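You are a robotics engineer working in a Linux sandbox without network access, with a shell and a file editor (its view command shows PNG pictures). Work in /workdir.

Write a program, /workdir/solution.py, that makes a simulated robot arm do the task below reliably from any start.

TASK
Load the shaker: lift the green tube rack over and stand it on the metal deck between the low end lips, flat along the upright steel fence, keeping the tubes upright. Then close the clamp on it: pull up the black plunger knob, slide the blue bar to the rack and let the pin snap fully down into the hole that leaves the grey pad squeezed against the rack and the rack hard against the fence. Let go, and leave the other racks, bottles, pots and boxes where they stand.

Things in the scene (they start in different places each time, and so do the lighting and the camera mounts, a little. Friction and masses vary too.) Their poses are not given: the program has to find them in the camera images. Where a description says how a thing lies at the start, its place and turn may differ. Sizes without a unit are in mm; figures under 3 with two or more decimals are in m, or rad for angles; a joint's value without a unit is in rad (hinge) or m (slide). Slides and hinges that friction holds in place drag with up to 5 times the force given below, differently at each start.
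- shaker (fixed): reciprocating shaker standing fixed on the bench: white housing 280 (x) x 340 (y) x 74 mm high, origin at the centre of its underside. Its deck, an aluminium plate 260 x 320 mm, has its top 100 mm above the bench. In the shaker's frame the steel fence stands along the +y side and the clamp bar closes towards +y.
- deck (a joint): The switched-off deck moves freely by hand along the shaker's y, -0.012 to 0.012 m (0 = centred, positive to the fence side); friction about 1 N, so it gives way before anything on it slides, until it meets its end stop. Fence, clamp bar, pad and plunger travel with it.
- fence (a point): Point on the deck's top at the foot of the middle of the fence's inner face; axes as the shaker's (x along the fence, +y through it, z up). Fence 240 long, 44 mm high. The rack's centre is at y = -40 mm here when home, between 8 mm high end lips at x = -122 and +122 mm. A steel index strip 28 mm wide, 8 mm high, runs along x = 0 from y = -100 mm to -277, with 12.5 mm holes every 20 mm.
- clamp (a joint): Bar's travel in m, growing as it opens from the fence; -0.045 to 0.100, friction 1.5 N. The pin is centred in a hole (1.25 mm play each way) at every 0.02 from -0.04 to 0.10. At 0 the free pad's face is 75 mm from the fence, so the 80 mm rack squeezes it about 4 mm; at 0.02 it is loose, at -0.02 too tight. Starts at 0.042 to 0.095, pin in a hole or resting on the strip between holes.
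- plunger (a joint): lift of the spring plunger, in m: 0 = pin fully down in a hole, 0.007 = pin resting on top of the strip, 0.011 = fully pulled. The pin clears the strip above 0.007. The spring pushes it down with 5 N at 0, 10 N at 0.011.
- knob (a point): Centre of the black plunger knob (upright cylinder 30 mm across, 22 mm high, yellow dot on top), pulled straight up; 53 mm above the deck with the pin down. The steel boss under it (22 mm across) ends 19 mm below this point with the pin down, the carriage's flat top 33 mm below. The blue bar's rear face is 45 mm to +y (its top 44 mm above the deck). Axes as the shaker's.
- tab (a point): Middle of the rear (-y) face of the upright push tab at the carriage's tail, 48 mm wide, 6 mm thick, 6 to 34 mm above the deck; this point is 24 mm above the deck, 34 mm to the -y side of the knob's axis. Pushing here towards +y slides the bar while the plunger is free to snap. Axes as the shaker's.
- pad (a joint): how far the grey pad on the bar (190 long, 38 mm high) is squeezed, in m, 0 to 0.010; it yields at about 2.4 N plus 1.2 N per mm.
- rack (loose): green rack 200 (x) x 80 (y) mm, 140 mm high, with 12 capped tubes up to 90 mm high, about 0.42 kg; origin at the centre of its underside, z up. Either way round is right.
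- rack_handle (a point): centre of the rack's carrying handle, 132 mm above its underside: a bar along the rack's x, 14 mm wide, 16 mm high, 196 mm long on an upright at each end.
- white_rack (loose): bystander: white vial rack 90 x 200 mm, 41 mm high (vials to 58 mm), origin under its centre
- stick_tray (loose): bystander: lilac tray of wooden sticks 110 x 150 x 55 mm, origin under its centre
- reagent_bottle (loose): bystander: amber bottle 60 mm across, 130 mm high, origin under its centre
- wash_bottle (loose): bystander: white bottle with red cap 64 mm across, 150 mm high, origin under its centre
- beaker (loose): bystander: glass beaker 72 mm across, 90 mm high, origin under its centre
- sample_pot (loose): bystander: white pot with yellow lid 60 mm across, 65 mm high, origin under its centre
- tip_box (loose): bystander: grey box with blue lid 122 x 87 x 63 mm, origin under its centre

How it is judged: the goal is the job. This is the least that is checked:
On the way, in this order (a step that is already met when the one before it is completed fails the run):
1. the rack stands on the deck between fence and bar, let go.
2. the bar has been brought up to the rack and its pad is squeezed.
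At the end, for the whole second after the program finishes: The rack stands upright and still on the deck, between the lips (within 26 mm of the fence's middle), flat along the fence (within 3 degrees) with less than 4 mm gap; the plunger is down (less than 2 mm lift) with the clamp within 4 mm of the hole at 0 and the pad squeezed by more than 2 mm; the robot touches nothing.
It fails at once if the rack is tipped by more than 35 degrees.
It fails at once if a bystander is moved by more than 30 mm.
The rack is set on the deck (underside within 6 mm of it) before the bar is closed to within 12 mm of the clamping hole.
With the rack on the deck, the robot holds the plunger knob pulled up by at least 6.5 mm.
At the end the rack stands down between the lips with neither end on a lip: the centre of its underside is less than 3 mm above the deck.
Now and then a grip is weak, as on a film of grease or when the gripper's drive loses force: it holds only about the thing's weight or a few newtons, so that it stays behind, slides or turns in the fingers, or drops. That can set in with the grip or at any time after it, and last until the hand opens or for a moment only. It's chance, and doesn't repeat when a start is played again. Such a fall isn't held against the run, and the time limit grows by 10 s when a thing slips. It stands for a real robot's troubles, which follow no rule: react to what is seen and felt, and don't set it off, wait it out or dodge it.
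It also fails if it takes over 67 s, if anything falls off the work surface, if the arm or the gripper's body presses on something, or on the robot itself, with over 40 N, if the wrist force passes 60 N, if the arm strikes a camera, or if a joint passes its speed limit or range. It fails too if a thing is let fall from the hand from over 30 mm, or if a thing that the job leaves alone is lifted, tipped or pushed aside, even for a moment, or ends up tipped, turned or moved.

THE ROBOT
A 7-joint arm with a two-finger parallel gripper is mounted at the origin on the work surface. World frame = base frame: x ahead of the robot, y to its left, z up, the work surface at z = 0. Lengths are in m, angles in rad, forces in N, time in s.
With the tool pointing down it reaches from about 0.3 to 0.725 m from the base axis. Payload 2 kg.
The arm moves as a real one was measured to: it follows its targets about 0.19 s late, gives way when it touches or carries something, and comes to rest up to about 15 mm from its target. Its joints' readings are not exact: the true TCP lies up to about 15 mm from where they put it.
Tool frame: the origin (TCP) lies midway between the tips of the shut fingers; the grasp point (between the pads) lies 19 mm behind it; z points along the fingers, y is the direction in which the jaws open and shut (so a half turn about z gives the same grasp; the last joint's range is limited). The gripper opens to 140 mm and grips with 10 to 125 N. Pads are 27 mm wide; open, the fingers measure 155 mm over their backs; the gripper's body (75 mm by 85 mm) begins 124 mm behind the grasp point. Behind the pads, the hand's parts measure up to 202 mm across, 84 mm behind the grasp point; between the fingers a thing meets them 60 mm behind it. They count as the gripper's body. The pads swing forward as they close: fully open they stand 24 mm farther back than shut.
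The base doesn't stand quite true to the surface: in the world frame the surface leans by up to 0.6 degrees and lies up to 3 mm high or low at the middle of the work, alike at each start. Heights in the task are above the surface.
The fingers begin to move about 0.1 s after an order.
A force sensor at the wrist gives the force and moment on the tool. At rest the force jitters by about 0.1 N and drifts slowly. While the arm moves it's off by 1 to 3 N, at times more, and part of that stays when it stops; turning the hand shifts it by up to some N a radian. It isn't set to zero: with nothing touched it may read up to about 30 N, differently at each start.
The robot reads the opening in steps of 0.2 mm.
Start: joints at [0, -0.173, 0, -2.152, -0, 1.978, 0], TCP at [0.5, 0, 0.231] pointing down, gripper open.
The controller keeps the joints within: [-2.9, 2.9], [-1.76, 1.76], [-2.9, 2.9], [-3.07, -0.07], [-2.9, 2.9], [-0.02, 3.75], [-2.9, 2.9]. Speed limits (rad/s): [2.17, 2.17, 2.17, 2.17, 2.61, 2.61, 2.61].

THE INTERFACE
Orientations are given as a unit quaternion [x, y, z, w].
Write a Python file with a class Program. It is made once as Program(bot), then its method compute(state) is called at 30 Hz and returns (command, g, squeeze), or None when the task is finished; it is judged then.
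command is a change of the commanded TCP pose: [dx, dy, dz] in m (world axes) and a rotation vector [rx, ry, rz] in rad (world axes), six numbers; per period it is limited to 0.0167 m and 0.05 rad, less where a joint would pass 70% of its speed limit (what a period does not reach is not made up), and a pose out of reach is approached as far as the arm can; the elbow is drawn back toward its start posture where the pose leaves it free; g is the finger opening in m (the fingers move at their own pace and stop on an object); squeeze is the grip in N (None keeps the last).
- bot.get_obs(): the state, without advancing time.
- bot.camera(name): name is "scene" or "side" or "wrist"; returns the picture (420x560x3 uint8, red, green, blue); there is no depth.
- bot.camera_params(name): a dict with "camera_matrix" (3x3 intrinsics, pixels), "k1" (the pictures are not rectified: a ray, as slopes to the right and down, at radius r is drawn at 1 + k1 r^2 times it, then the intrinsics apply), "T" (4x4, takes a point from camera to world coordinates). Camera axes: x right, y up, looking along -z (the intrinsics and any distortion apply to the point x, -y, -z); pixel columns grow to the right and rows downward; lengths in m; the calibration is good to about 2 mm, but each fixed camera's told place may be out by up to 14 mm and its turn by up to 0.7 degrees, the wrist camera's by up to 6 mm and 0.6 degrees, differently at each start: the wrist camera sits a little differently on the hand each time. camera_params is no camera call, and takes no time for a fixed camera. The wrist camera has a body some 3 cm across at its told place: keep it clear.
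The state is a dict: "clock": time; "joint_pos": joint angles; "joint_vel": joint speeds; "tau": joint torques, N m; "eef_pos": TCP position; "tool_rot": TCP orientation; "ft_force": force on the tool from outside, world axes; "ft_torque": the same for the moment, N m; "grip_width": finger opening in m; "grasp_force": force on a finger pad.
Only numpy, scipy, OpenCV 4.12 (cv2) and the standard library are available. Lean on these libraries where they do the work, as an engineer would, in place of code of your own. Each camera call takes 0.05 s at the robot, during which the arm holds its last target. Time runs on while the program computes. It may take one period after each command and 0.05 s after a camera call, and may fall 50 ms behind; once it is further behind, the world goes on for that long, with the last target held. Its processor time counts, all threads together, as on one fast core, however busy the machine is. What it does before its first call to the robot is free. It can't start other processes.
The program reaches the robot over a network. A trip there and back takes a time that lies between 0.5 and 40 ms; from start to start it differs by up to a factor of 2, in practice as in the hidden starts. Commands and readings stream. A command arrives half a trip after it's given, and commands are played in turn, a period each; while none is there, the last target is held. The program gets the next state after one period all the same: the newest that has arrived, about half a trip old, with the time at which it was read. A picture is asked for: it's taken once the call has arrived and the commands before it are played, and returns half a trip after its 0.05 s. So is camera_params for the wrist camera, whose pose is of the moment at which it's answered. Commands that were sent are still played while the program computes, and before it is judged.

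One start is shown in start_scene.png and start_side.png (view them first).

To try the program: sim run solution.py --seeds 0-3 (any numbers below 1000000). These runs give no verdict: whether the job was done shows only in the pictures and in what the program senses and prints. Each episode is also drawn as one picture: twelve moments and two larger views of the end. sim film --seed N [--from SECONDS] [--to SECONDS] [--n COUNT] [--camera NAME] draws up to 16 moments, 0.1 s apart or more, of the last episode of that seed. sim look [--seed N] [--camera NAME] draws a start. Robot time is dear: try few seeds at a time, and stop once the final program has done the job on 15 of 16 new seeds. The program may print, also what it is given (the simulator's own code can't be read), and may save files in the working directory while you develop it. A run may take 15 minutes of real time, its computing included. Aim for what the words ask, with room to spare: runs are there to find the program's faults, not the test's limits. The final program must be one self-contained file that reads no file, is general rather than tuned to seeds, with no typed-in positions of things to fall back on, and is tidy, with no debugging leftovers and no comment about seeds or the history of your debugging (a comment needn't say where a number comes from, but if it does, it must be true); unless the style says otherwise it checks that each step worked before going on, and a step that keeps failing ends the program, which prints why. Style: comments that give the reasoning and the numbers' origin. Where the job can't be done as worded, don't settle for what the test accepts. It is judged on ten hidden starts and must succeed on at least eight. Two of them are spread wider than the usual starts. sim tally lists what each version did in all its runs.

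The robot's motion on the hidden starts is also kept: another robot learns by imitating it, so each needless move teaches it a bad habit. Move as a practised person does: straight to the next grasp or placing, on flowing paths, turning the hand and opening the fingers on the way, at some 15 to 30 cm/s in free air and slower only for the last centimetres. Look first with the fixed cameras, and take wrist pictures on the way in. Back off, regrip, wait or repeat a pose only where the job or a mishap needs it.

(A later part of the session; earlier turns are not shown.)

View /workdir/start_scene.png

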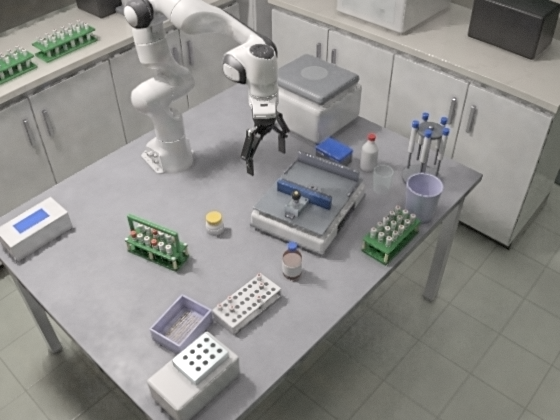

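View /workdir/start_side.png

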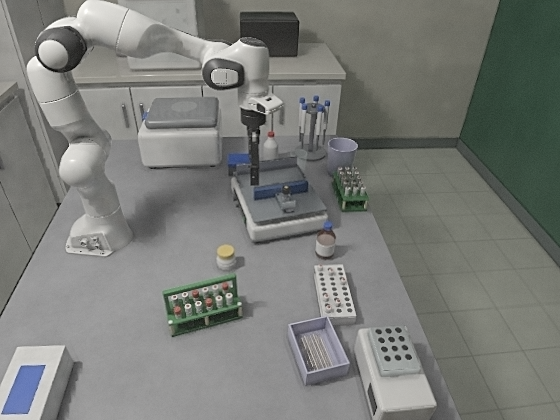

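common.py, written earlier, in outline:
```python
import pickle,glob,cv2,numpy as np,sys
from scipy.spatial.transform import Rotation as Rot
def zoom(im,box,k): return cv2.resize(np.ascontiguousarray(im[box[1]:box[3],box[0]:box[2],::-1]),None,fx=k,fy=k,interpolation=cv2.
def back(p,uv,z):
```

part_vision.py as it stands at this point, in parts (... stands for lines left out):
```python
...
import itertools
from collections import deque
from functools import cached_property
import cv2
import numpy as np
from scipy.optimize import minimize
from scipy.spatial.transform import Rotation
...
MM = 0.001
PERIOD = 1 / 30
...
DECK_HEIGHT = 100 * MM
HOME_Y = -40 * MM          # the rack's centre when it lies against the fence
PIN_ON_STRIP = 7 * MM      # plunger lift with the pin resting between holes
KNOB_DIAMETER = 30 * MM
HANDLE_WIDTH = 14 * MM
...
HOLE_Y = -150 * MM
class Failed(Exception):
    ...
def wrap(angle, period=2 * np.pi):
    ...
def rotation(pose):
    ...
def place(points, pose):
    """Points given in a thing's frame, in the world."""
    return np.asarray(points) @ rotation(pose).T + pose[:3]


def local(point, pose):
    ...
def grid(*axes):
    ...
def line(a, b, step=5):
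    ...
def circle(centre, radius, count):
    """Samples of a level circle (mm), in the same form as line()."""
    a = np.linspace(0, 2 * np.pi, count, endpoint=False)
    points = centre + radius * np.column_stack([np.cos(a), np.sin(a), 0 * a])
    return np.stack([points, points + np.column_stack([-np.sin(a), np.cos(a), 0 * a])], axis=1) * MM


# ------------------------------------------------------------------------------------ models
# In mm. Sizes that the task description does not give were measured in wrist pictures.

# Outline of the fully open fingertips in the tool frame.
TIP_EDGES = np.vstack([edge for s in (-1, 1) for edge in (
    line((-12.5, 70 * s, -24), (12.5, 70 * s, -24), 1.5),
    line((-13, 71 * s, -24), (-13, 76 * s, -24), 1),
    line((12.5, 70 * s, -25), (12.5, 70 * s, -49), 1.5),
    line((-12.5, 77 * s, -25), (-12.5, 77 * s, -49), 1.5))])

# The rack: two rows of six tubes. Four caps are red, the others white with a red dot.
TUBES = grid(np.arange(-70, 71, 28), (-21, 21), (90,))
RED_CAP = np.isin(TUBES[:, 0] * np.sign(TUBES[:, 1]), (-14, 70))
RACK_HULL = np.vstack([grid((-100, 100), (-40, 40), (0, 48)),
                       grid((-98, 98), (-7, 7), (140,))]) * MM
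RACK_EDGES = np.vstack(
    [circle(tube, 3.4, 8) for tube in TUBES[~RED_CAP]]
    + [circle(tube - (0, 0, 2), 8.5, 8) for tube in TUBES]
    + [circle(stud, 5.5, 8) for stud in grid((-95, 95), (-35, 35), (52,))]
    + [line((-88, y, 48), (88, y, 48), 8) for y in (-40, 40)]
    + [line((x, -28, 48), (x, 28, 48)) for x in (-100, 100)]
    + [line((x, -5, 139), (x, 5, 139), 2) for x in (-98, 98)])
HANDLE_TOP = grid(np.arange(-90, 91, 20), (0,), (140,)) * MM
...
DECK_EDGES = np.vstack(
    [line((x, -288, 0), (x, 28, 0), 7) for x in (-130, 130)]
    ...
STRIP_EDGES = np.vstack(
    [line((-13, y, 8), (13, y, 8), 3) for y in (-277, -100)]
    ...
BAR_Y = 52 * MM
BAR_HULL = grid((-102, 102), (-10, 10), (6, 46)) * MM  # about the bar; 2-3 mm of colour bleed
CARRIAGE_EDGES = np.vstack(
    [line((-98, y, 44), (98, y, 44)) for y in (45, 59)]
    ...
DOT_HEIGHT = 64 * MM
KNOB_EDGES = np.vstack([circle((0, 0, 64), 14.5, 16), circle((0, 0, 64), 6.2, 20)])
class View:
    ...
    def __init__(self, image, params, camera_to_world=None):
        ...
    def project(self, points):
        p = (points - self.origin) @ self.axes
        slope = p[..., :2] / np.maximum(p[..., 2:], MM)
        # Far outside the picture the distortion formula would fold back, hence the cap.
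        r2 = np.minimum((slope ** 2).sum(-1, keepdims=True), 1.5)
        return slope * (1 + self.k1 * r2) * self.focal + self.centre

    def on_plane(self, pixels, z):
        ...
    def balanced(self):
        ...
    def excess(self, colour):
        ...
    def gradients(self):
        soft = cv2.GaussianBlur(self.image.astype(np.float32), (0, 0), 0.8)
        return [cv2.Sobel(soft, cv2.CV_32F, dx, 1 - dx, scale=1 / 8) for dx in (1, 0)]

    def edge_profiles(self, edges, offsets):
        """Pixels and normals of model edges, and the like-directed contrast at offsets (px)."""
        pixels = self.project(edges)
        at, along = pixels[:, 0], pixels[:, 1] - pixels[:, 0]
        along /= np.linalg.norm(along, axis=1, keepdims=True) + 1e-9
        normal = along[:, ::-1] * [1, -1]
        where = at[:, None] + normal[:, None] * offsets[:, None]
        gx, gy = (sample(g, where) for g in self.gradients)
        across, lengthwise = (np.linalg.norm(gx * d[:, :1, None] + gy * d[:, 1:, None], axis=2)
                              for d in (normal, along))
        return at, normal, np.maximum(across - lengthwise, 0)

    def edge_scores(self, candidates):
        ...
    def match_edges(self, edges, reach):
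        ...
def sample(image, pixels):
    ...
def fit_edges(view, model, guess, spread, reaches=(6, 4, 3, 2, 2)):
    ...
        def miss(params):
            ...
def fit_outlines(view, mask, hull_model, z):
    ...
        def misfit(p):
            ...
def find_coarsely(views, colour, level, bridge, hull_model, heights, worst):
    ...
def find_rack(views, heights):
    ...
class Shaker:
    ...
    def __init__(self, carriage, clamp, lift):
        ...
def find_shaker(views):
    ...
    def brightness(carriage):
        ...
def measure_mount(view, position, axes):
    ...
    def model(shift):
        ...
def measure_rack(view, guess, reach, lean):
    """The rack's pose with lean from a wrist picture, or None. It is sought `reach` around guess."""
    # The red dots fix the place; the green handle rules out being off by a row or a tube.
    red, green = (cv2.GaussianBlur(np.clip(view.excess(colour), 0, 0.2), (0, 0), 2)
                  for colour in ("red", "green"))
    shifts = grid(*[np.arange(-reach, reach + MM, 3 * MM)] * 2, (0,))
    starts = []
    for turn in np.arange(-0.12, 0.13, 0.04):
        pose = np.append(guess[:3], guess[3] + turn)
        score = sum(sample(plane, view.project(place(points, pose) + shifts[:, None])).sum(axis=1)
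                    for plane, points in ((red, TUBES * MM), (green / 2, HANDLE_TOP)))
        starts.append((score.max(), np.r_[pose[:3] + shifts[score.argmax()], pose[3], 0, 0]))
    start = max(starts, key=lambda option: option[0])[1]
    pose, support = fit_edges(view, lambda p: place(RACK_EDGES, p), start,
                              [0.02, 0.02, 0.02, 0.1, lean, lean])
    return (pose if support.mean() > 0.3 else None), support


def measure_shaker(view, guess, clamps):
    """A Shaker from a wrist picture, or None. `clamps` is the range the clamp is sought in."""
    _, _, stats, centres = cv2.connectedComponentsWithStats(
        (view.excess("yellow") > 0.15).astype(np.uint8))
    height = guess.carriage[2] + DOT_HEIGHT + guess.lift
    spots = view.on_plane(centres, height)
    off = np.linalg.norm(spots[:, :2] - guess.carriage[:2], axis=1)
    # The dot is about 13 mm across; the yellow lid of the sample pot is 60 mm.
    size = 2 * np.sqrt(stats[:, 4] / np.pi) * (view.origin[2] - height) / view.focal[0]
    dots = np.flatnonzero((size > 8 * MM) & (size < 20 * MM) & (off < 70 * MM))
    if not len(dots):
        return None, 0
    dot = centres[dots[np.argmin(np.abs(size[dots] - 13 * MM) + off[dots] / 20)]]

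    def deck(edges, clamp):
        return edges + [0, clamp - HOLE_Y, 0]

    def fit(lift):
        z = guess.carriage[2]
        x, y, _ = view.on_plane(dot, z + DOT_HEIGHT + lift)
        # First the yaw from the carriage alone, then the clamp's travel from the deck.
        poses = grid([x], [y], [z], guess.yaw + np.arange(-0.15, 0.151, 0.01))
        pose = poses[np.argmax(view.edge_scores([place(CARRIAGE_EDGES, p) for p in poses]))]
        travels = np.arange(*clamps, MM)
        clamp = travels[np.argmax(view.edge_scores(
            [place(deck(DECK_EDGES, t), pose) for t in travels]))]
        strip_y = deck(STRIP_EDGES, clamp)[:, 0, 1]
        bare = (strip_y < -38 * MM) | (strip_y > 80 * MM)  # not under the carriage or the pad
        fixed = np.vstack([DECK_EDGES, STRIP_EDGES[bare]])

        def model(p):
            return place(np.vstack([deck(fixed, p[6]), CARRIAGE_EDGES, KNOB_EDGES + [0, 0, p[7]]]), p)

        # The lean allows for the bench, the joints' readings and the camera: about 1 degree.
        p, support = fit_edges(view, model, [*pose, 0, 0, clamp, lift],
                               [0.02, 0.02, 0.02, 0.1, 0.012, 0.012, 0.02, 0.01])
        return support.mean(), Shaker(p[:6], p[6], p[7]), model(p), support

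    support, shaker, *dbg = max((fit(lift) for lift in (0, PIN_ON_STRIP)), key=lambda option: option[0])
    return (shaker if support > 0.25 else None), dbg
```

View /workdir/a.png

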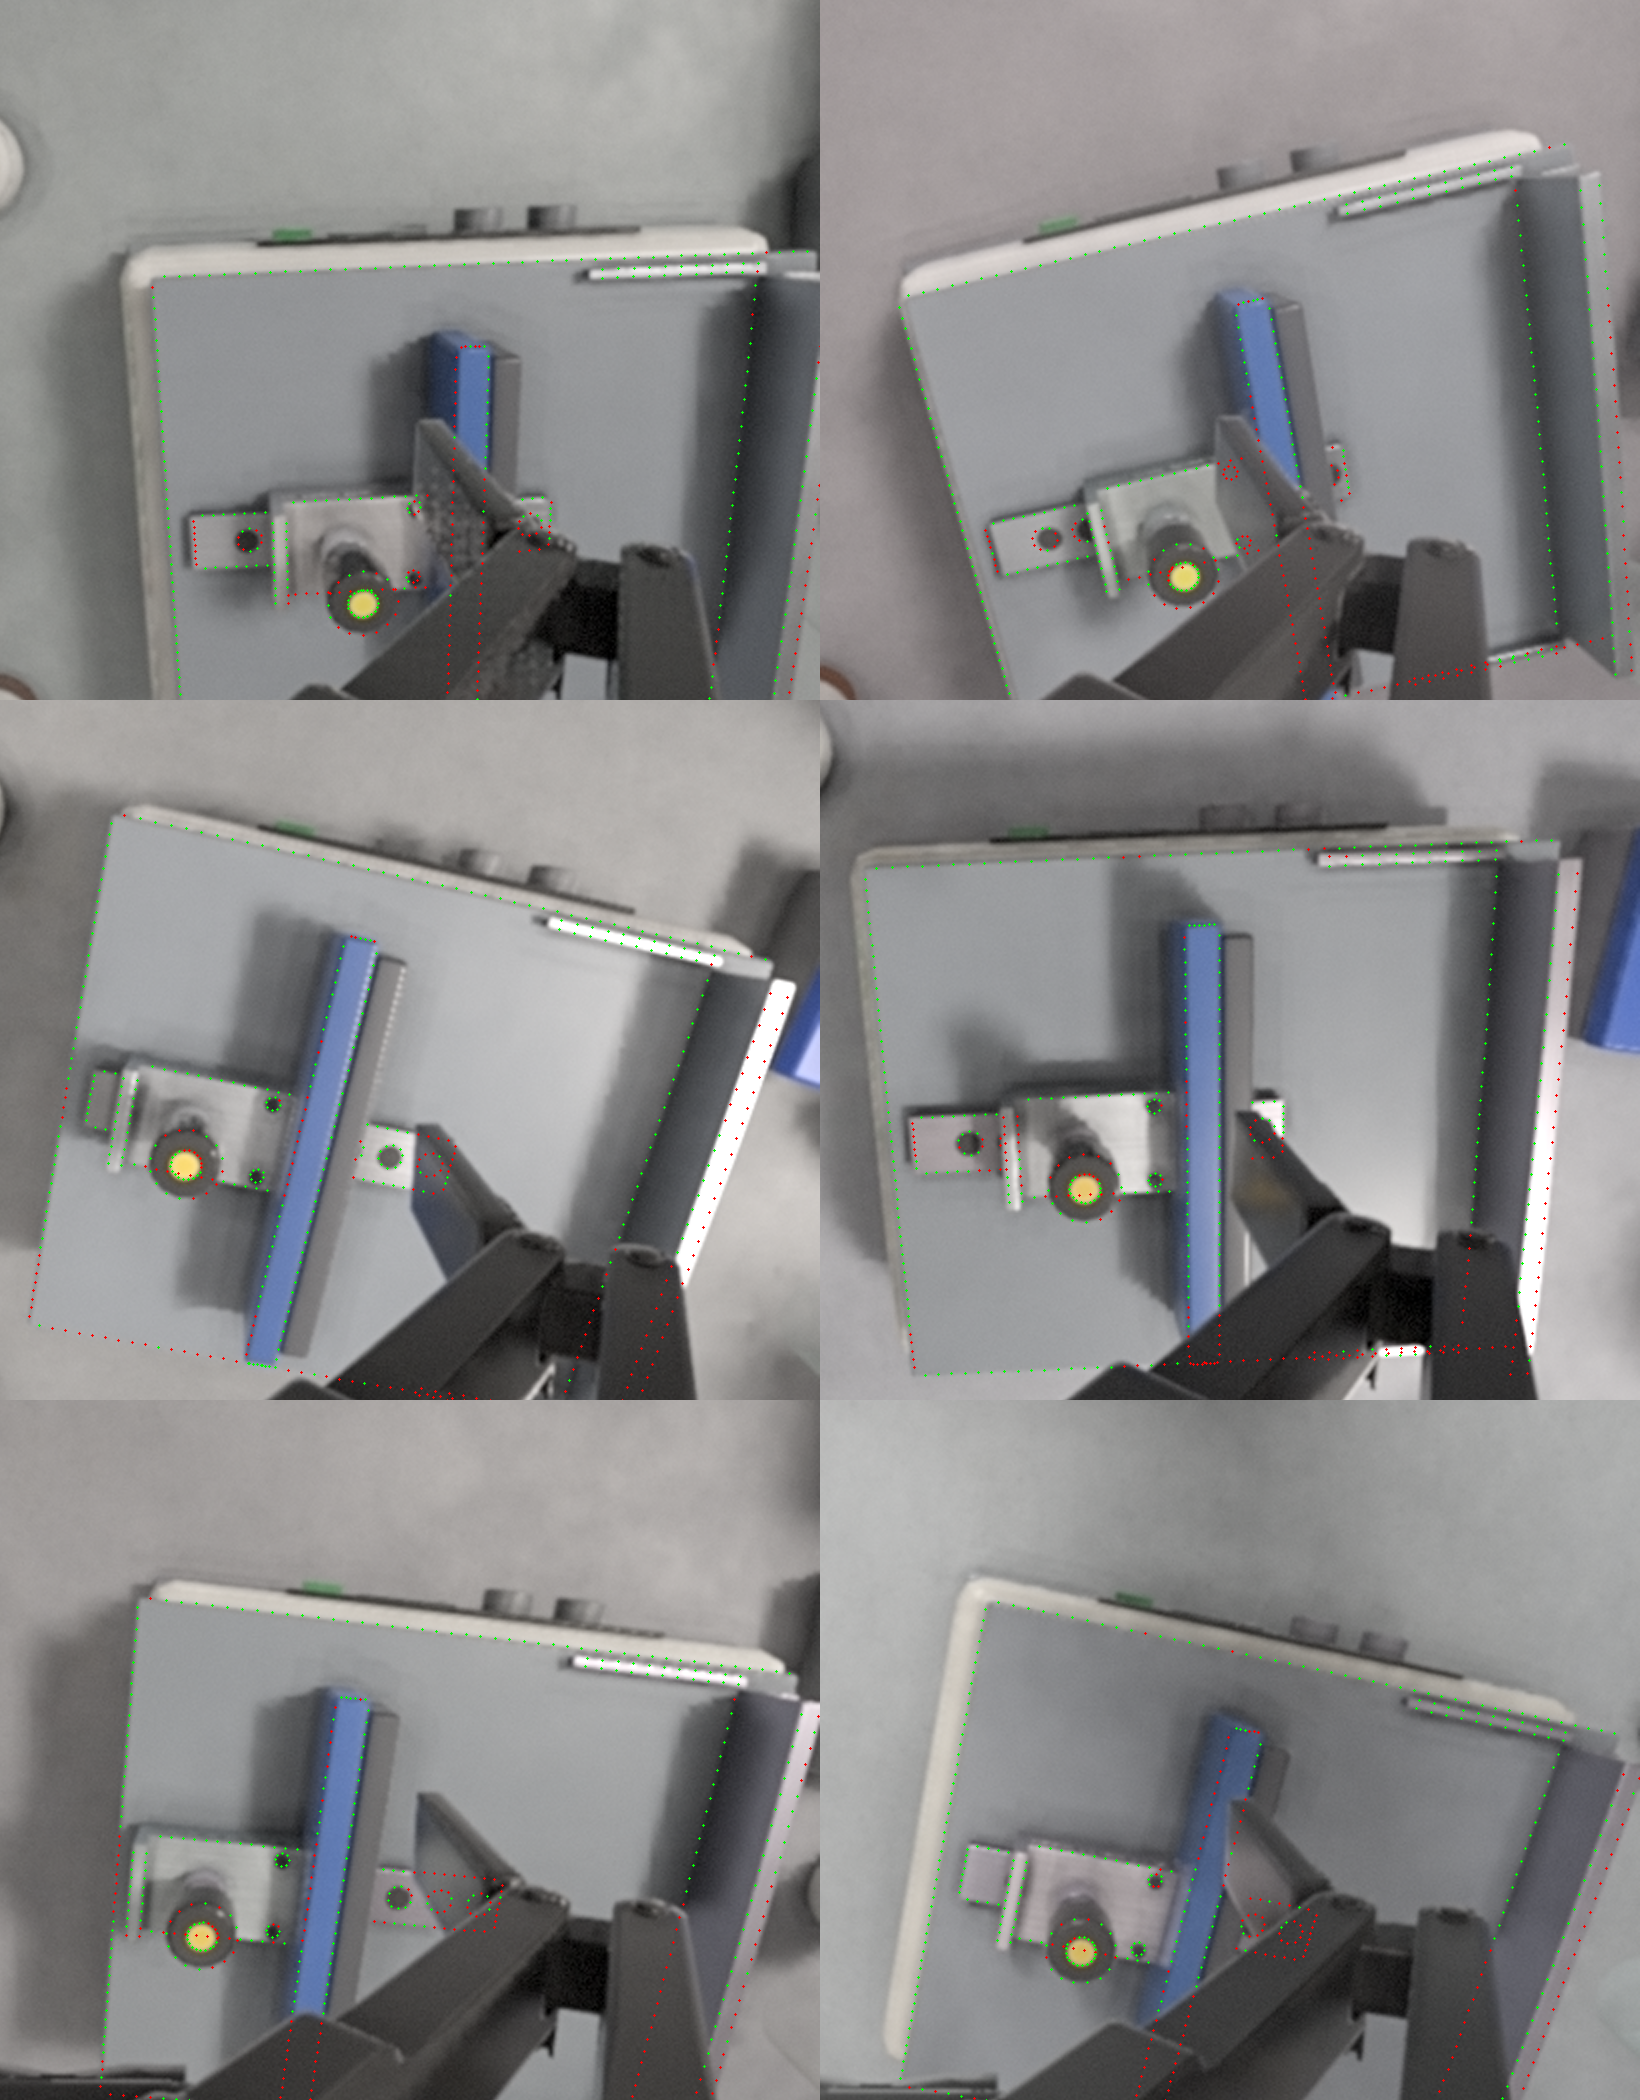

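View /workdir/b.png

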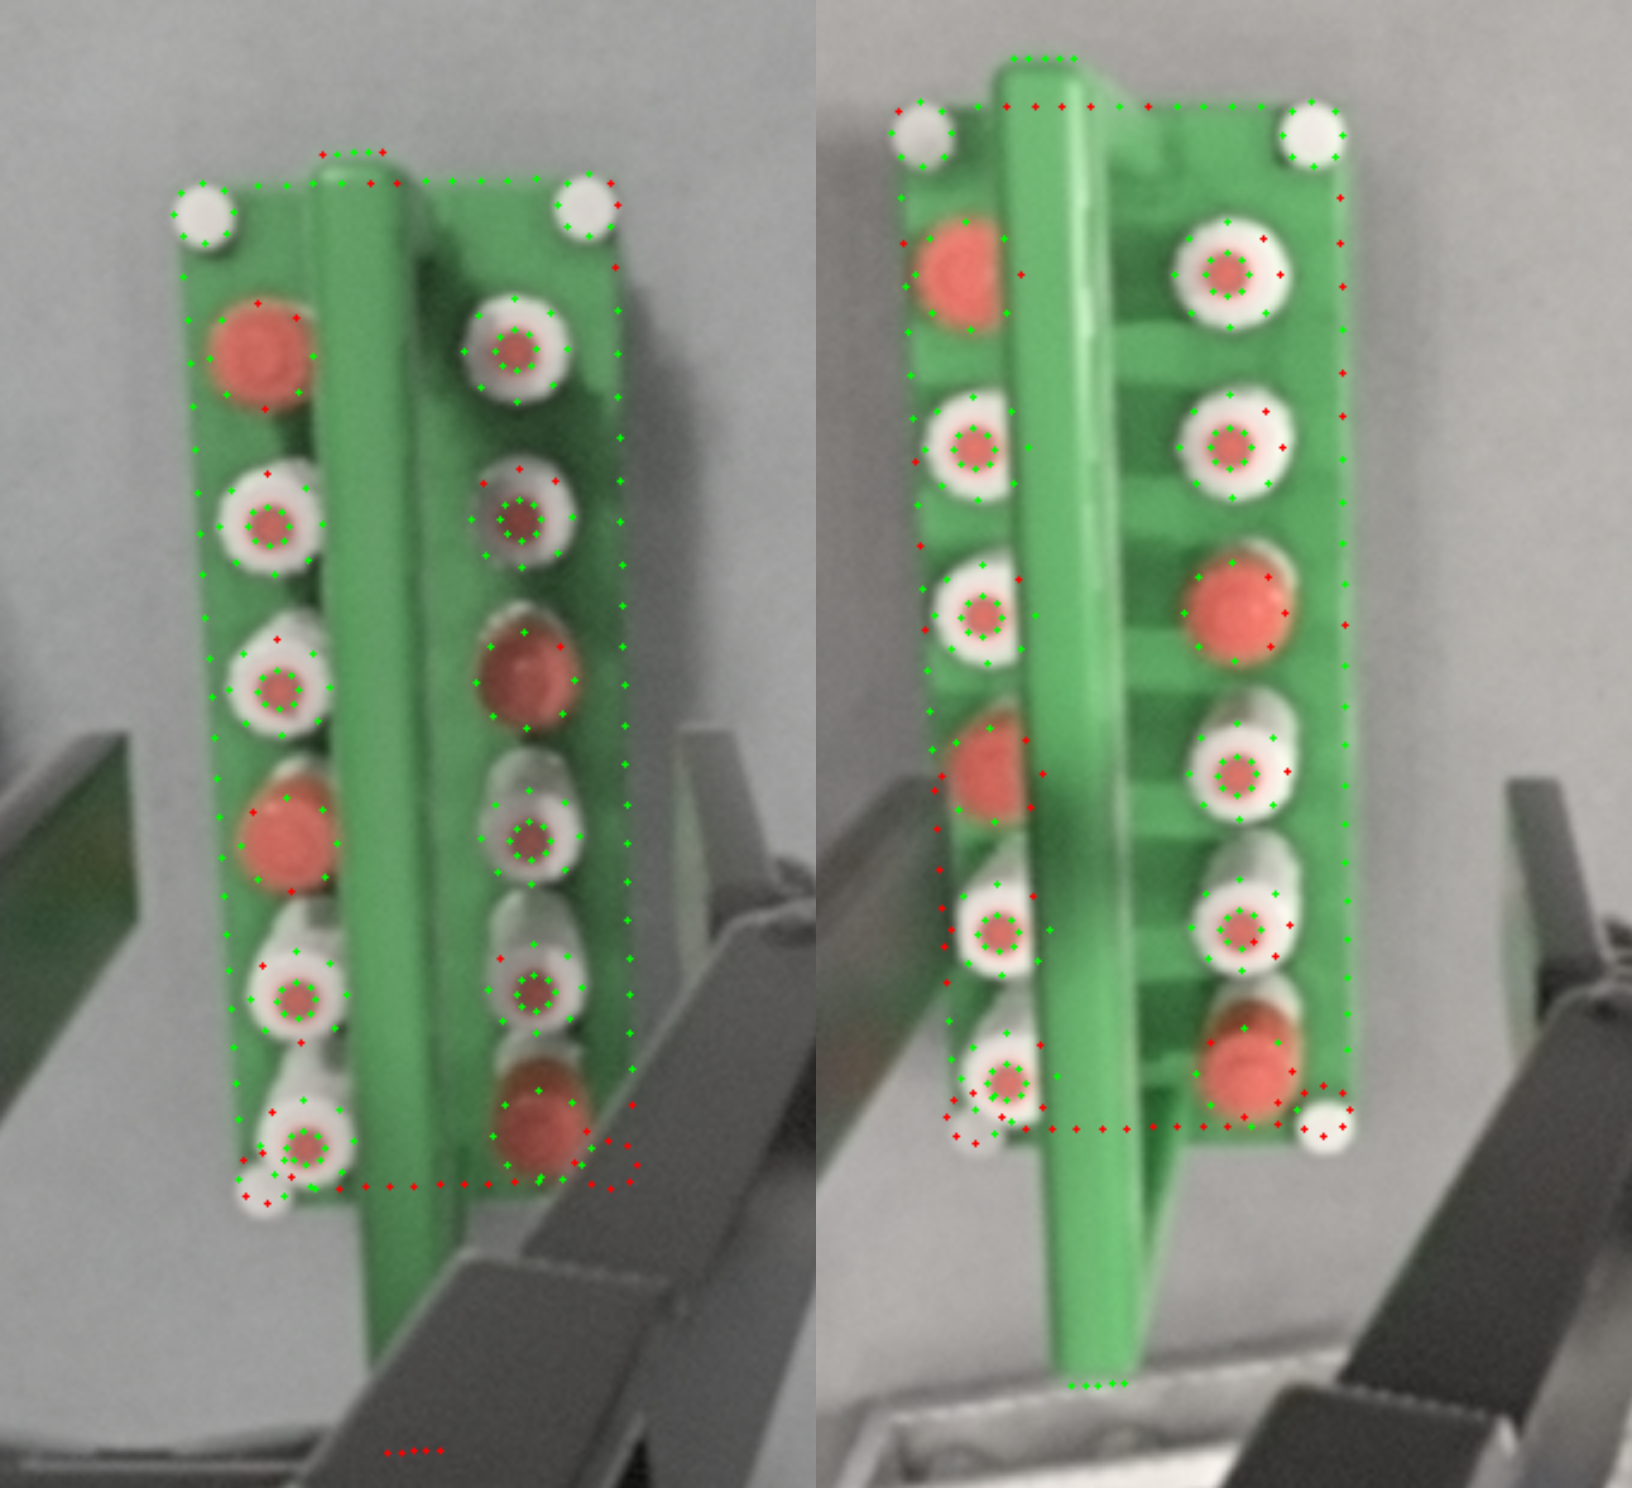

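```bash
cd /workdir; cat > t5.py <<'E'
from common import *
from part_vision import *
import cProfile,pstats
np.set_printoptions(precision=1)
def E(d): # platez, studz, studx, study, rowy, capr, capz, handlez, dotz
    T=grid(np.arange(-70,71,28),(-d[4],d[4]),(d[8],))
    return np.vstack([circle(t,3.4,8) for t in T[~RED_CAP]]+[circle(np.r_[t[:2],d[6]],d[5],8) for t in T[~RED_CAP]]+[circle(s,5.5,8) for s in grid((-d[2],d[2]),(-d[3],d[3]),(d[1],))]
      +[line((-88,y,d[0]),(88,y,d[0]),8) for y in (-40,40)]+[line((x,-28,d[0]),(x,28,d[0])) for x in (-100,100)]+[line((x,-5,d[7]),(x,5,d[7]),1) for x in (-97.5,97.5)])
for f,k in (('3516',5),('3518',2)):
    log,pics=pickle.load(open('data/p1_%s.pk'%f,'rb'))
    V=[View(*D[k][c]) for c in ('scene','side')];r=find_rack(V,[0]);g=find_shaker(V)
    for j in (2,3):
        v=View(*pics[j][:2]);p,_=measure_rack(v,r,.045,.012)
        d0=np.array([52,55,95,35,21,8.5,88,139,90])*MM
        q,s=fit_edges(v,lambda p:place(E(p[6:]/MM),p),np.r_[p,d0],[.02]*6+[.01]*7+[1e-5,.01],(4,3,3,2,2,2));print(q*1e3,s.mean())
def run():
  for j in range(4,9): measure_shaker(View(*pics[j][:2]),g,(.035,.1))
  for j in range(5): measure_rack(View(*pics[2][:2]),r,.045,.012)
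cProfile.run('run()','/tmp/p');pstats.Stats('/tmp/p').sort_stats('tottime').print_stats(12)
E
python3 t5.py
```

```text
[ 550.6 -411.8   -0.6 2595.9  -34.1    1.6   53.6   56.5   94.8   34.4   21.2    8.7   87.5  139.    90.2] 0.915804169670061
[ 550.7 -410.8   -1.8 2598.   -32.4    3.1   55.4   58.9   94.7   34.4   21.2    8.7   89.3  139.    91.8] 0.8420355775896742
[ 537.1 -339.8    2.7 2906.8  -27.5    8.5   56.    59.7   94.2   34.2   21.     8.9   88.9  139.    91.8] 0.854972829389491
[ 538.1 -340.     3.1 2909.   -34.9    6.1   54.5   57.    94.8   34.7   21.1    8.7   88.2  139.    90.1] 0.7846697537449892
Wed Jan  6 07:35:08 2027    /tmp/p

         53929 function calls in 1.786 seconds

   Ordered by: internal time
   List reduced from 142 to 12 due to restriction <12>

   ncalls  tottime  percall  cumtime  percall filename:lineno(function)
      805    0.283    0.000    0.355    0.000 /workdir/part_vision.py:143(project)
     1765    0.210    0.000    0.332    0.000 /workdir/part_vision.py:53(place)
     2005    0.161    0.000    0.161    0.000 {method 'reduce' of 'numpy.ufunc' objects}
      260    0.142    0.001    0.142    0.001 {remap}
       20    0.106    0.005    0.106    0.005 {GaussianBlur}
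       20    0.097    0.005    0.097    0.005 {Sobel}
      285    0.089    0.000    0.176    0.001 /workdir/part_vision.py:188(<genexpr>)
       95    0.080    0.001    0.736    0.008 /workdir/part_vision.py:180(edge_profiles)
      735    0.069    0.000    0.069    0.000 {Rodrigues}
       15    0.064    0.004    0.899    0.060 /workdir/part_vision.py:218(fit_edges)
      725    0.042    0.000    0.042    0.000 {method 'astype' of 'numpy.ndarray' objects}
     1765    0.040    0.000    0.121    0.000 /workdir/part_vision.py:44(rotation)
```

```bash
cd /workdir; python3 - <<'E'
s=open('part_vision.py').read()
def rep(a,b):
    global s
    assert a in s,a
    s=s.replace(a,b)
rep('''    return np.asarray(points) @ rotation(pose).T + pose[:3]''','''    flat = np.reshape(points, (-1, 3))
    return (flat @ rotation(pose).T + pose[:3]).reshape(np.shape(points))''')
rep('''        p = (points - self.origin) @ self.axes
        slope = p[..., :2] / np.maximum(p[..., 2:], MM)
''','''        p = self.axes.T @ (points.reshape(-1, 3) - self.origin).T
        slope = p[:2] / np.maximum(p[2], MM)
''')
rep('''        r2 = np.minimum((slope ** 2).sum(-1, keepdims=True), 1.5)
        return slope * (1 + self.k1 * r2) * self.focal + self.centre''','''        r2 = np.minimum(slope[0] ** 2 + slope[1] ** 2, 1.5)
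        pixels = (slope * (1 + self.k1 * r2)).T * self.focal + self.centre
        return pixels.reshape(points.shape[:-1] + (2,))''')
rep('''        across, lengthwise = (np.linalg.norm(gx * d[:, :1, None] + gy * d[:, 1:, None], axis=2)
                              for d in (normal, along))''','''        across, lengthwise = (
            np.sqrt((gx * d[:, :1, None] + gy * d[:, 1:, None]) ** 2 @ np.ones(3, np.float32))
            for d in (normal.astype(np.float32), along.astype(np.float32)))''')
rep('''        soft = cv2.GaussianBlur(self.image.astype(np.float32), (0, 0), 0.8)
''','''        soft = cv2.GaussianBlur(self.image, (5, 5), 0.8)
''')
rep('(0, 48)),','(0, 54)),')
rep('circle(tube - (0, 0, 2), 8.5, 8)','circle(tube - (0, 0, 2.5), 8.7, 8)')
rep('grid((-95, 95), (-35, 35), (52,))','grid((-94.5, 94.5), (-34.5, 34.5), (57,))')
rep('line((-88, y, 48), (88, y, 48), 8)','line((-88, y, 54), (88, y, 54), 8)')
rep('line((x, -28, 48), (x, 28, 48))','line((x, -28, 54), (x, 28, 54))')
rep('for x in (-98, 98)])\nHANDLE','for x in (-97.5, 97.5)])\nHANDLE')
rep('return (pose if support.mean() > 0.3 else None), support','return pose if support.mean() > 0.3 else None')
rep('return None, 0','return None')
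rep(', p[7]), model(p), support',', p[7])')
rep('support, shaker, *dbg =','support, shaker =')
rep('return (shaker if support > 0.25 else None), dbg','return shaker if support > 0.25 else None')
rep('0.012, 0.012','0.02, 0.02')
open('part_vision.py','w').write(s)
E
cat > part_arm.py <<'E'


# ------------------------------------------------------------------------------------ motion

DOWN = Rotation.from_euler("x", np.pi)  # the tool pointing down, at yaw 0


def hand_pose(state):
    """TCP position and yaw as read."""
    axis = Rotation.from_quat(state["tool_rot"]).apply([1, 0, 0])
    return np.append(state["eef_pos"], np.arctan2(axis[1], axis[0]))


class Arm:
    """Turns overlapping moves of the downward hand into commands.

    Each move is a smooth displacement and moves that overlap add up, so a path rounds its
    corners and can be corrected under way. An integrator trims out the error that friction and
    load leave between the target and the reading.
    """

    LAG = 0.26        # s from giving a command to reading its effect, as logged
    TRIM_RATE = 2.0   # 1/s; rate x lag is about 0.5, so that it settles without ringing

    def __init__(self, state):
        self.target = hand_pose(state)
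        self.goal = self.target.copy()  # where the moves under way will end
        self.moves = []
        self.history = deque([(state["clock"], *self.target)], maxlen=30)
        self.trim = np.zeros(6)
        self.trimmed = np.ones(6)       # 0 on axes where contact, not error, holds the hand off
        self.sent = self.target[:3].copy(), Rotation.from_euler("z", self.target[3]) * DOWN

    def move_to(self, goal, speed=0.2, least=0.4):
        """Start a move at this mean speed (the peak is 1.57 times it); returns its seconds."""
        delta = np.asarray(goal) - self.goal
        # 0.8 rad/s on average peaks below the 1.5 rad/s that commands are limited to.
        seconds = max(np.linalg.norm(delta[:3]) / speed, abs(delta[3]) / 0.8, least)
        shares = np.diff(1 - np.cos(np.linspace(0, np.pi, round(seconds / PERIOD) + 1))) / 2
        self.moves.append(deque(shares[:, None] * delta))
        self.goal = self.goal + delta
        return seconds

    def move_by(self, shift, speed=0.2, least=0.4):
        return self.move_to(self.goal + np.append(shift, 0), speed, least)

    def nudge(self, shift):
        """Shift the target within this period, for motion that is steered by force."""
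        self.target = self.target + np.append(shift, 0)
        self.goal = self.goal + np.append(shift, 0)

    def stop(self):
        self.moves, self.goal = [], self.target.copy()

    def past_target(self, clock):
        times, *axes = np.array(self.history).T
        return np.array([np.interp(clock, times, axis) for axis in axes])

    def command(self, state):
        self.target = self.target + sum(move.popleft() for move in self.moves)
        self.moves = [move for move in self.moves if move]
        self.history.append((state["clock"], *self.target))

        due, next_due = (self.past_target(state["clock"] - self.LAG + dt) for dt in (0, 0.1))
        velocity = (next_due - due) / 0.1
        v = velocity[:3]
        error = due[:3] - state["eef_pos"]
        # Error along the path is mostly lag, and at speed so is the rest: neither is trimmed.
        error -= v * (error @ v) / (v @ v + 0.04 ** 2)
        weight = 1 / (1 + (v @ v) / 0.15 ** 2 + (velocity[3] / 0.3) ** 2)
        twist = (Rotation.from_euler("z", due[3]) * DOWN
                 * Rotation.from_quat(state["tool_rot"]).inv()).as_rotvec()
        self.trim += self.TRIM_RATE * PERIOD * weight * self.trimmed * np.append(error, twist)
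        limit = np.repeat([25 * MM, 0.05], 3)
        self.trim = np.clip(self.trim, -limit, limit)

        position = self.target[:3] + self.trim[:3]
        attitude = (Rotation.from_rotvec(self.trim[3:])
                    * Rotation.from_euler("z", self.target[3]) * DOWN)
        command = np.append(position - self.sent[0], (attitude * self.sent[1].inv()).as_rotvec())
        self.sent = position, attitude
        return command
E
cat > part_task.py <<'E'


UP = np.array([0, 0, 1.0])
GRASP_HEIGHT = 108 * MM

class Program:
    def __init__(self, bot):
        self.bot = bot
        self.state = self.arm = None
        self.opening, self.squeeze = 0.14, 60
        self.forces = deque(maxlen=6)
        self.steps = self.run()

    def compute(self, state):
        self.state = state
        self.forces.append(state["ft_force"])
        self.arm = self.arm or Arm(state)
        try:
            next(self.steps)
        except StopIteration:
            return None
        except Failed as why:
            print(f"Giving up: {why}")
            return None
        return self.arm.command(self.state), self.opening, self.squeeze

    def note(self,*a): print('%.2f'%self.state['clock'],*[np.round(x*1e3,1) if isinstance(x,(np.ndarray,float)) else x for x in a])

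    def force(self, samples=2):
        return np.mean(list(self.forces)[-samples:], axis=0)

    def wait(self, seconds):
        for _ in range(round(seconds / PERIOD)):
            yield

    def fixed_views(self):
        return [View(self.bot.camera(name), self.bot.camera_params(name)) for name in ("scene", "side")]

    def wrist_view(self):
        before = self.bot.get_obs()
        image = self.bot.camera("wrist")
        self.state = after = self.bot.get_obs()
        share = np.clip(1 - 0.05 / max(after["clock"] - before["clock"], 0.05), 0, 1)
        first, last = (Rotation.from_quat(s["tool_rot"]) for s in (before, after))
        tool = np.eye(4)
        tool[:3, :3] = (Rotation.from_rotvec(share * (last * first.inv()).as_rotvec()) * first).as_matrix()
        tool[:3, 3] = before["eef_pos"] + share * (after["eef_pos"] - before["eef_pos"])
        return View(image, self.wrist_params, tool @ self.mount), tool

    def run(self):
        arm=self.arm
        views = self.fixed_views()
        self.wrist_params = self.bot.camera_params("wrist")
        state = self.bot.get_obs()
        tool = np.eye(4); tool[:3,:3]=Rotation.from_quat(state["tool_rot"]).as_matrix(); tool[:3,3]=state['eef_pos']
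        self.mount = np.linalg.inv(tool) @ self.wrist_params["T"]
        view, tool = self.wrist_view()
        shift = measure_mount(view, tool[:3,3], tool[:3,:3])
        self.mount[:3,3] -= shift
        view.origin = view.origin - tool[:3,:3] @ shift
        rack, shaker = find_rack(views,[0]), find_shaker(views)
        shaker = measure_shaker(view, shaker, (.035,.102)) or shaker
        yield
        self.note('start',shift,rack,shaker.carriage,shaker.clamp)
        rack[3] = shaker.yaw + wrap(rack[3]-shaker.yaw, np.pi)
        self.opening=.07
        T=arm.move_to(rack+[0,0,.2,0])
        yield from self.wait(T-.25)
        arm.move_by([0,0,-.045],least=.7)
        yield from self.wait(.2)
        view,_=self.wrist_view()
        rack=measure_rack(view,rack,.045,.02)
        yield
        self.note('rack',rack)
        grasp=np.append(place([0,0,.132],rack)-.024*UP,rack[3])
        arm.move_to(np.r_[grasp[:2],arm.goal[2],grasp[3]],least=.4)
        yield from self.wait(.2)
        T=arm.move_to(grasp,least=.7)
        yield from self.wait(T+.2)
        self.opening=0
        yield from self.wait(.2)
        arm.trimmed[:]=0
        self.note('err',hand_pose(self.state)-grasp)
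        yield from self.wait(.25)
        self.note('w',self.state['grip_width'],self.state['grasp_force'])
        T=arm.move_by([0,0,.205])
        yield from self.wait(.55*T)
        arm.trimmed[:]=1
        T=arm.move_to(np.append(place([0,-.049,0],shaker.fence)+UP*(.105+GRASP_HEIGHT),shaker.yaw))
        yield from self.wait(T-.2)
        arm.move_by([0,0,-.035],least=.8)
        yield from self.wait(.2)
        view,tool=self.wrist_view()
        hand=np.append(tool[:3,3],np.arctan2(tool[1,0],tool[0,0]))
        rack=measure_rack(view,hand-[0,0,GRASP_HEIGHT,0],.012,.1)
        yield
        self.note('held')
        shaker=measure_shaker(view,shaker,(.035,.102))
        yield
        held=((rack[:3]-hand[:3])@tool[:3,:3])*[1,-1,-1]
        self.note('held',held,rack[3]-hand[3],rack[4:],shaker.carriage,shaker.clamp)
        yaw=shaker.yaw-(rack[3]-hand[3])
        def over(y,z): return np.append(place(-held,np.append(place([0,y,0],shaker.fence)+z*UP,yaw)),yaw)
        g=over(-.049,0)
        arm.move_to(np.r_[g[:2],arm.goal[2],g[3]],least=.4)
        yield from self.wait(.2)
        T=arm.move_to(over(-.049,.010),least=.9)
        yield from self.wait(T*.6)
        arm.move_to(over(-.042,.010),least=.6)
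        yield from self.wait(T*.25)
        arm.trimmed[:3]=0
        f0=self.force(6)
        for i in range(90):
            arm.nudge(-UP*.02*PERIOD)
            yield
            if self.force()[2]-f0[2]>4:break
        self.note('touch',hand_pose(self.state)-over(-.042,0),self.force()-f0)
        arm.stop()
        arm.move_by(UP*.003,least=.1)
        yield from self.wait(.1)
        self.opening=.052
        yield from self.wait(.3)
        view,tool=self.wrist_view()
        rack=measure_rack(view,np.append(place([0,-.042,0],shaker.fence),shaker.yaw),.012,.03)
        self.note('placed',local(rack,shaker.fence),rack[3]-shaker.yaw)
        T=arm.move_by(UP*.055,least=.5)
        yield from self.wait(.35)
        arm.trimmed[:]=1
        T=arm.move_to(np.r_[shaker.carriage[:2],arm.goal[2],shaker.yaw],least=.8)
        yield from self.wait(T*.55)
        arm.move_to(np.append(shaker.carriage[:3]+UP*.09,shaker.yaw),least=.8)
        yield from self.wait(T*.45+.1)
        view,tool=self.wrist_view()
        shaker=measure_shaker(view,shaker,(shaker.clamp-.01,shaker.clamp+.01))
        yield
        self.note('knob',shaker.carriage,shaker.clamp,shaker.lift)
        grasp=np.append(place([0,0,.043+np.clip(shaker.lift,0,.007)],shaker.carriage),shaker.yaw)
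        T=arm.move_to(grasp,least=.7)
        yield from self.wait(T+.25)
        self.note('err',hand_pose(self.state)-grasp)
        f0=self.force(3)
        self.opening=0
        arm.trimmed[:]=0
        yield from self.wait(.4)
        self.note('w',self.state['grip_width'],self.state['grasp_force'])
        for i in range(90):
            arm.nudge(UP*.02*PERIOD)
            yield
            if self.force()[2]-f0[2]<-12:break
        self.note('pulled',hand_pose(self.state)-grasp,self.force()-f0)
        ahead=rotation(grasp)[:,1]
        T=arm.move_by(ahead*(shaker.clamp-.010),speed=.05)
        yield from self.wait(T+.3)
        view,tool=self.wrist_view()
        guess=Shaker(np.r_[tool[:2,3],shaker.carriage[2:4]],.02,.011)
        now=measure_shaker(view,guess,(0,.045))
        self.note('mid',now.carriage,now.clamp,now.lift,local(now.fence,shaker.fence),local(tool[:3,3],now.carriage))
        T=arm.move_by(ahead*(now.clamp-.010),speed=.05)
        yield from self.wait(T+.3)
        self.wrist_view()
        for i in range(90):
            arm.nudge(-UP*.02*PERIOD)
            yield
            if self.force()[2]-f0[2]>-2:break
        yield from self.wait(.5)
        self.note('lowered',hand_pose(self.state)-grasp,self.force()-f0)
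        for i in range(150):
            arm.nudge(ahead*.015*PERIOD)
            yield
            if (self.force()-f0)@ahead<-25:break
        self.note('pushed',hand_pose(self.state)-grasp,self.force()-f0)
        yield from self.wait(.5)
        self.wrist_view()
        self.opening=.052
        yield from self.wait(.4)
        T=arm.move_by(UP*.07)
        yield from self.wait(T+.4)
        view,tool=self.wrist_view()
        now=measure_shaker(view,Shaker(np.r_[tool[:2,3],shaker.carriage[2:4]],0,0.003),(-.01,.03))
        self.note('end',now.carriage,now.clamp,now.lift)
        rack=measure_rack(view,np.append(place([0,-.04,0],now.fence),now.yaw),.012,.03)
        if rack is not None: self.note('rack',local(rack,now.fence),rack[3]-now.yaw)
E
cat > part_dev.py <<'E'

import pickle, os, traceback
_P=Program
class Program(_P):
    def __init__(s,bot):
        s.log=[];s.pics=[];super().__init__(bot)
    def wrist_view(s):
        v,t=super().wrist_view();s.pics.append((s.state['clock'],v.image,s.wrist_params,t@s.mount,t));return v,t
    def compute(s,st):
        try: r=super().compute(st)
        except Exception: traceback.print_exc(file=__import__('sys').stdout); r=None
        s.log.append(dict(st,target=s.arm.target.copy(),trim=s.arm.trim.copy(),g=s.opening))
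        if r is None:
            fn='/workdir/data/r_%d.pk'%os.getpid();pickle.dump((s.log,s.pics),open(fn,'wb'));print('log',os.getpid())
        return r
E
cat > pl.py <<'E'
from common import *
log,pics=pickle.load(open('data/r_%s.pk'%sys.argv[1],'rb'))
t0,t1=(float(sys.argv[2]),float(sys.argv[3])) if len(sys.argv)>2 else (0,99)
f0=log[0]['ft_force'];m0=log[0]['ft_torque']
yaw=log[-1]['target'][3];Rz=Rot.from_euler('z',yaw).as_matrix()
log=[l for l in log if t0<=l['clock']<=t1]
A=lambda k:np.array([l[k] for l in log]);t=A('clock');c=A('target');p=A('eef_pos')@Rz*1e3;cr=c[:,:3]@Rz*1e3;cc=cr+A('trim')[:,:3]@Rz*1e3
re=np.array([(Rot.from_quat(q)*(Rot.from_euler('z',y)*Rot.from_euler('x',np.pi)).inv()).as_rotvec() for q,y in zip(A('tool_rot'),np.interp(t-.26,t,c[:,3]))])@Rz
plot(t,[(n+' meas/target/cmd',np.c_[p[:,i],cr[:,i],cc[:,i]]) for i,n in enumerate('xyz')]+[('speed',np.linalg.norm(np.gradient(p,t,axis=0),axis=1)),('rot err deg',np.degrees(re)),('F',(A('ft_force')-f0)@Rz),('M',(A('ft_torque')-m0)@Rz),('w mm / force',np.c_[A('grip_width')*1e3,A('grasp_force')])],'a.png')
ims=[x[1][...,::-1] for x in pics];ims+=[ims[0]*0]*(-len(ims)%3)
cv2.imwrite('b.png',np.vstack([np.hstack(ims[i:i+3]) for i in range(0,len(ims),3)]))
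print('gaps',[(round(a,2),round(b,2)) for a,b in zip(t,np.diff(t)) if b>.06])
E
cat part_vision.py part_arm.py part_task.py part_dev.py > dev.py; sim run dev.py --seeds 2,3
```

```text
seed 2: ran (27.31 s, 0.17 s of it while the program computed)
  peaks (forces smoothed over 0.04 s; joint_speed as a share of its limit): {'wrist_N': 22.16, 'joint_speed': 0.29}
  printed:
    0.44 start [ 3.9 -0.5 -0. ] [ 540.6 -311.6    0.  2896.6] [ 529.2   -2.2  103.2 -209.   -19.9    3.9] 77.0
    2.10 rack [ 533.9 -337.9    4.1 -232.4  -16.2    4.3]
    3.40 err [ 3.5 -0.5 -0.6  0.5]
    3.67 w 12.1 60778.3
    6.90 held
    6.93 held [  -3.    -0.2 -106.9] -0.9 [-9.1  3.8] [ 532.7   -2.8  106.2 -215.5   -5.9  -16.4] 75.8
    9.10 touch [ 1.7 -0.3 -2.1 -1.1] [  86.5  459.  4203.9]
    9.60 placed [  3.4 -42.2  -2.4] -2.0
    11.06 knob [ 5.292e+02 -1.600e+00  1.032e+02 -2.157e+02 -8.000e+00  4.000e-01] 76.2 6.0
    11.99 err [-4.   1.1  5.5  1.2]
    12.39 w 26.5 60963.3
    14.26 pulled [-2.2  2.2  9.8  1.7] [   648.4    225.9 -13266.2]
    15.98 mid [ 541.5   53.2  105.9 -211.2  -10.    -4.4] 23.9 6.8 [-0.4  3.8  3. ] [-2.6  0.1 56.3]
    19.04 lowered [12.3 69.   5.5  9.2] [-1302.8 -4005.9   259.8]
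    24.04 pushed [19.  97.8 -1.1  2.1] [ -6468.6 -20275.    1016. ]
    Traceback (most recent call last):
      File "/workdir/dev.py", line 678, in compute
        try: r=super().compute(st)
               ~~~~~~~~~~~~~~~^^^^
      File "/workdir/dev.py", line 505, in compute
        next(self.steps)
        ~~~~^^^^^^^^^^^^
      File "/workdir/dev.py", line 666, in run
        self.note('end',now.carriage,now.clamp,now.lift)
                        ^^^^^^^^^^^^
    AttributeError: 'NoneType' object has no attribute 'carriage'
    log 6168
seed 3: ran (26.22 s, 0.18 s of it while the program computed)
  peaks (forces smoothed over 0.04 s; joint_speed as a share of its limit): {'wrist_N': 26.65, 'joint_speed': 0.3}
  printed:
    0.46 start [-0.4  0.3 -4.6] [ 484.2 -280.8    0.  1854.5] [543.4  30.4  99.   44.  -11.4  -2.8] 47.2
    2.15 rack [  473.8  -287.5     2.  -1293.7   -32.9    14.5]
    3.45 err [  0.6  -0.6  -0.7 -10.4]
    3.72 w 12.1 61584.9
    6.75 held
    6.78 held [  -1.3   -0.3 -109.1] 6.7 [ 12.4 -11.7] [547.1  29.7 102.3  40.2  32.4 -16.3] 39.9
    9.08 touch [-0.6 -1.  -6.   0.5] [ 213.4  819.4 4435.1]
    9.58 placed [ -0.3 -44.   -3.8] -3.6
    10.94 knob [542.5  30.6 104.9  40.5  -4.4   9.1] 47.3 0.6
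    11.88 err [-2.7 -1.   5.2  0.2]
    12.28 w 26.6 60579.3
    14.24 pulled [-1.2  1.2 10.4  2.8] [  1551.     248.7 -12644.8]
    15.37 mid [543.5  49.4 103.9  32.9 -20.3 -23.6] 37.8 9.7 [ 3.4  9.2 -4.1] [-1.2  0.5 55.2]
    18.59 lowered [-2.6 46.7  6.1  8.7] [  758.5 -7542.5   248.3]
    22.96 pushed [-2.6 62.1 -0.6  1.7] [  1874.9 -25043.2  -1406.7]
    Traceback (most recent call last):
      File "/workdir/dev.py", line 678, in compute
        try: r=super().compute(st)
               ~~~~~~~~~~~~~~~^^^^
      File "/workdir/dev.py", line 505, in compute
        next(self.steps)
        ~~~~^^^^^^^^^^^^
      File "/workdir/dev.py", line 666, in run
        self.note('end',now.carriage,now.clamp,now.lift)
                        ^^^^^^^^^^^^
    AttributeError: 'NoneType' object has no attribute 'carriage'
    log 6171
seed 2 drawn, picture: /workdir/pics/film_20_2.png
seed 3 drawn, picture: /workdir/pics/film_20_3.png
2 run
```

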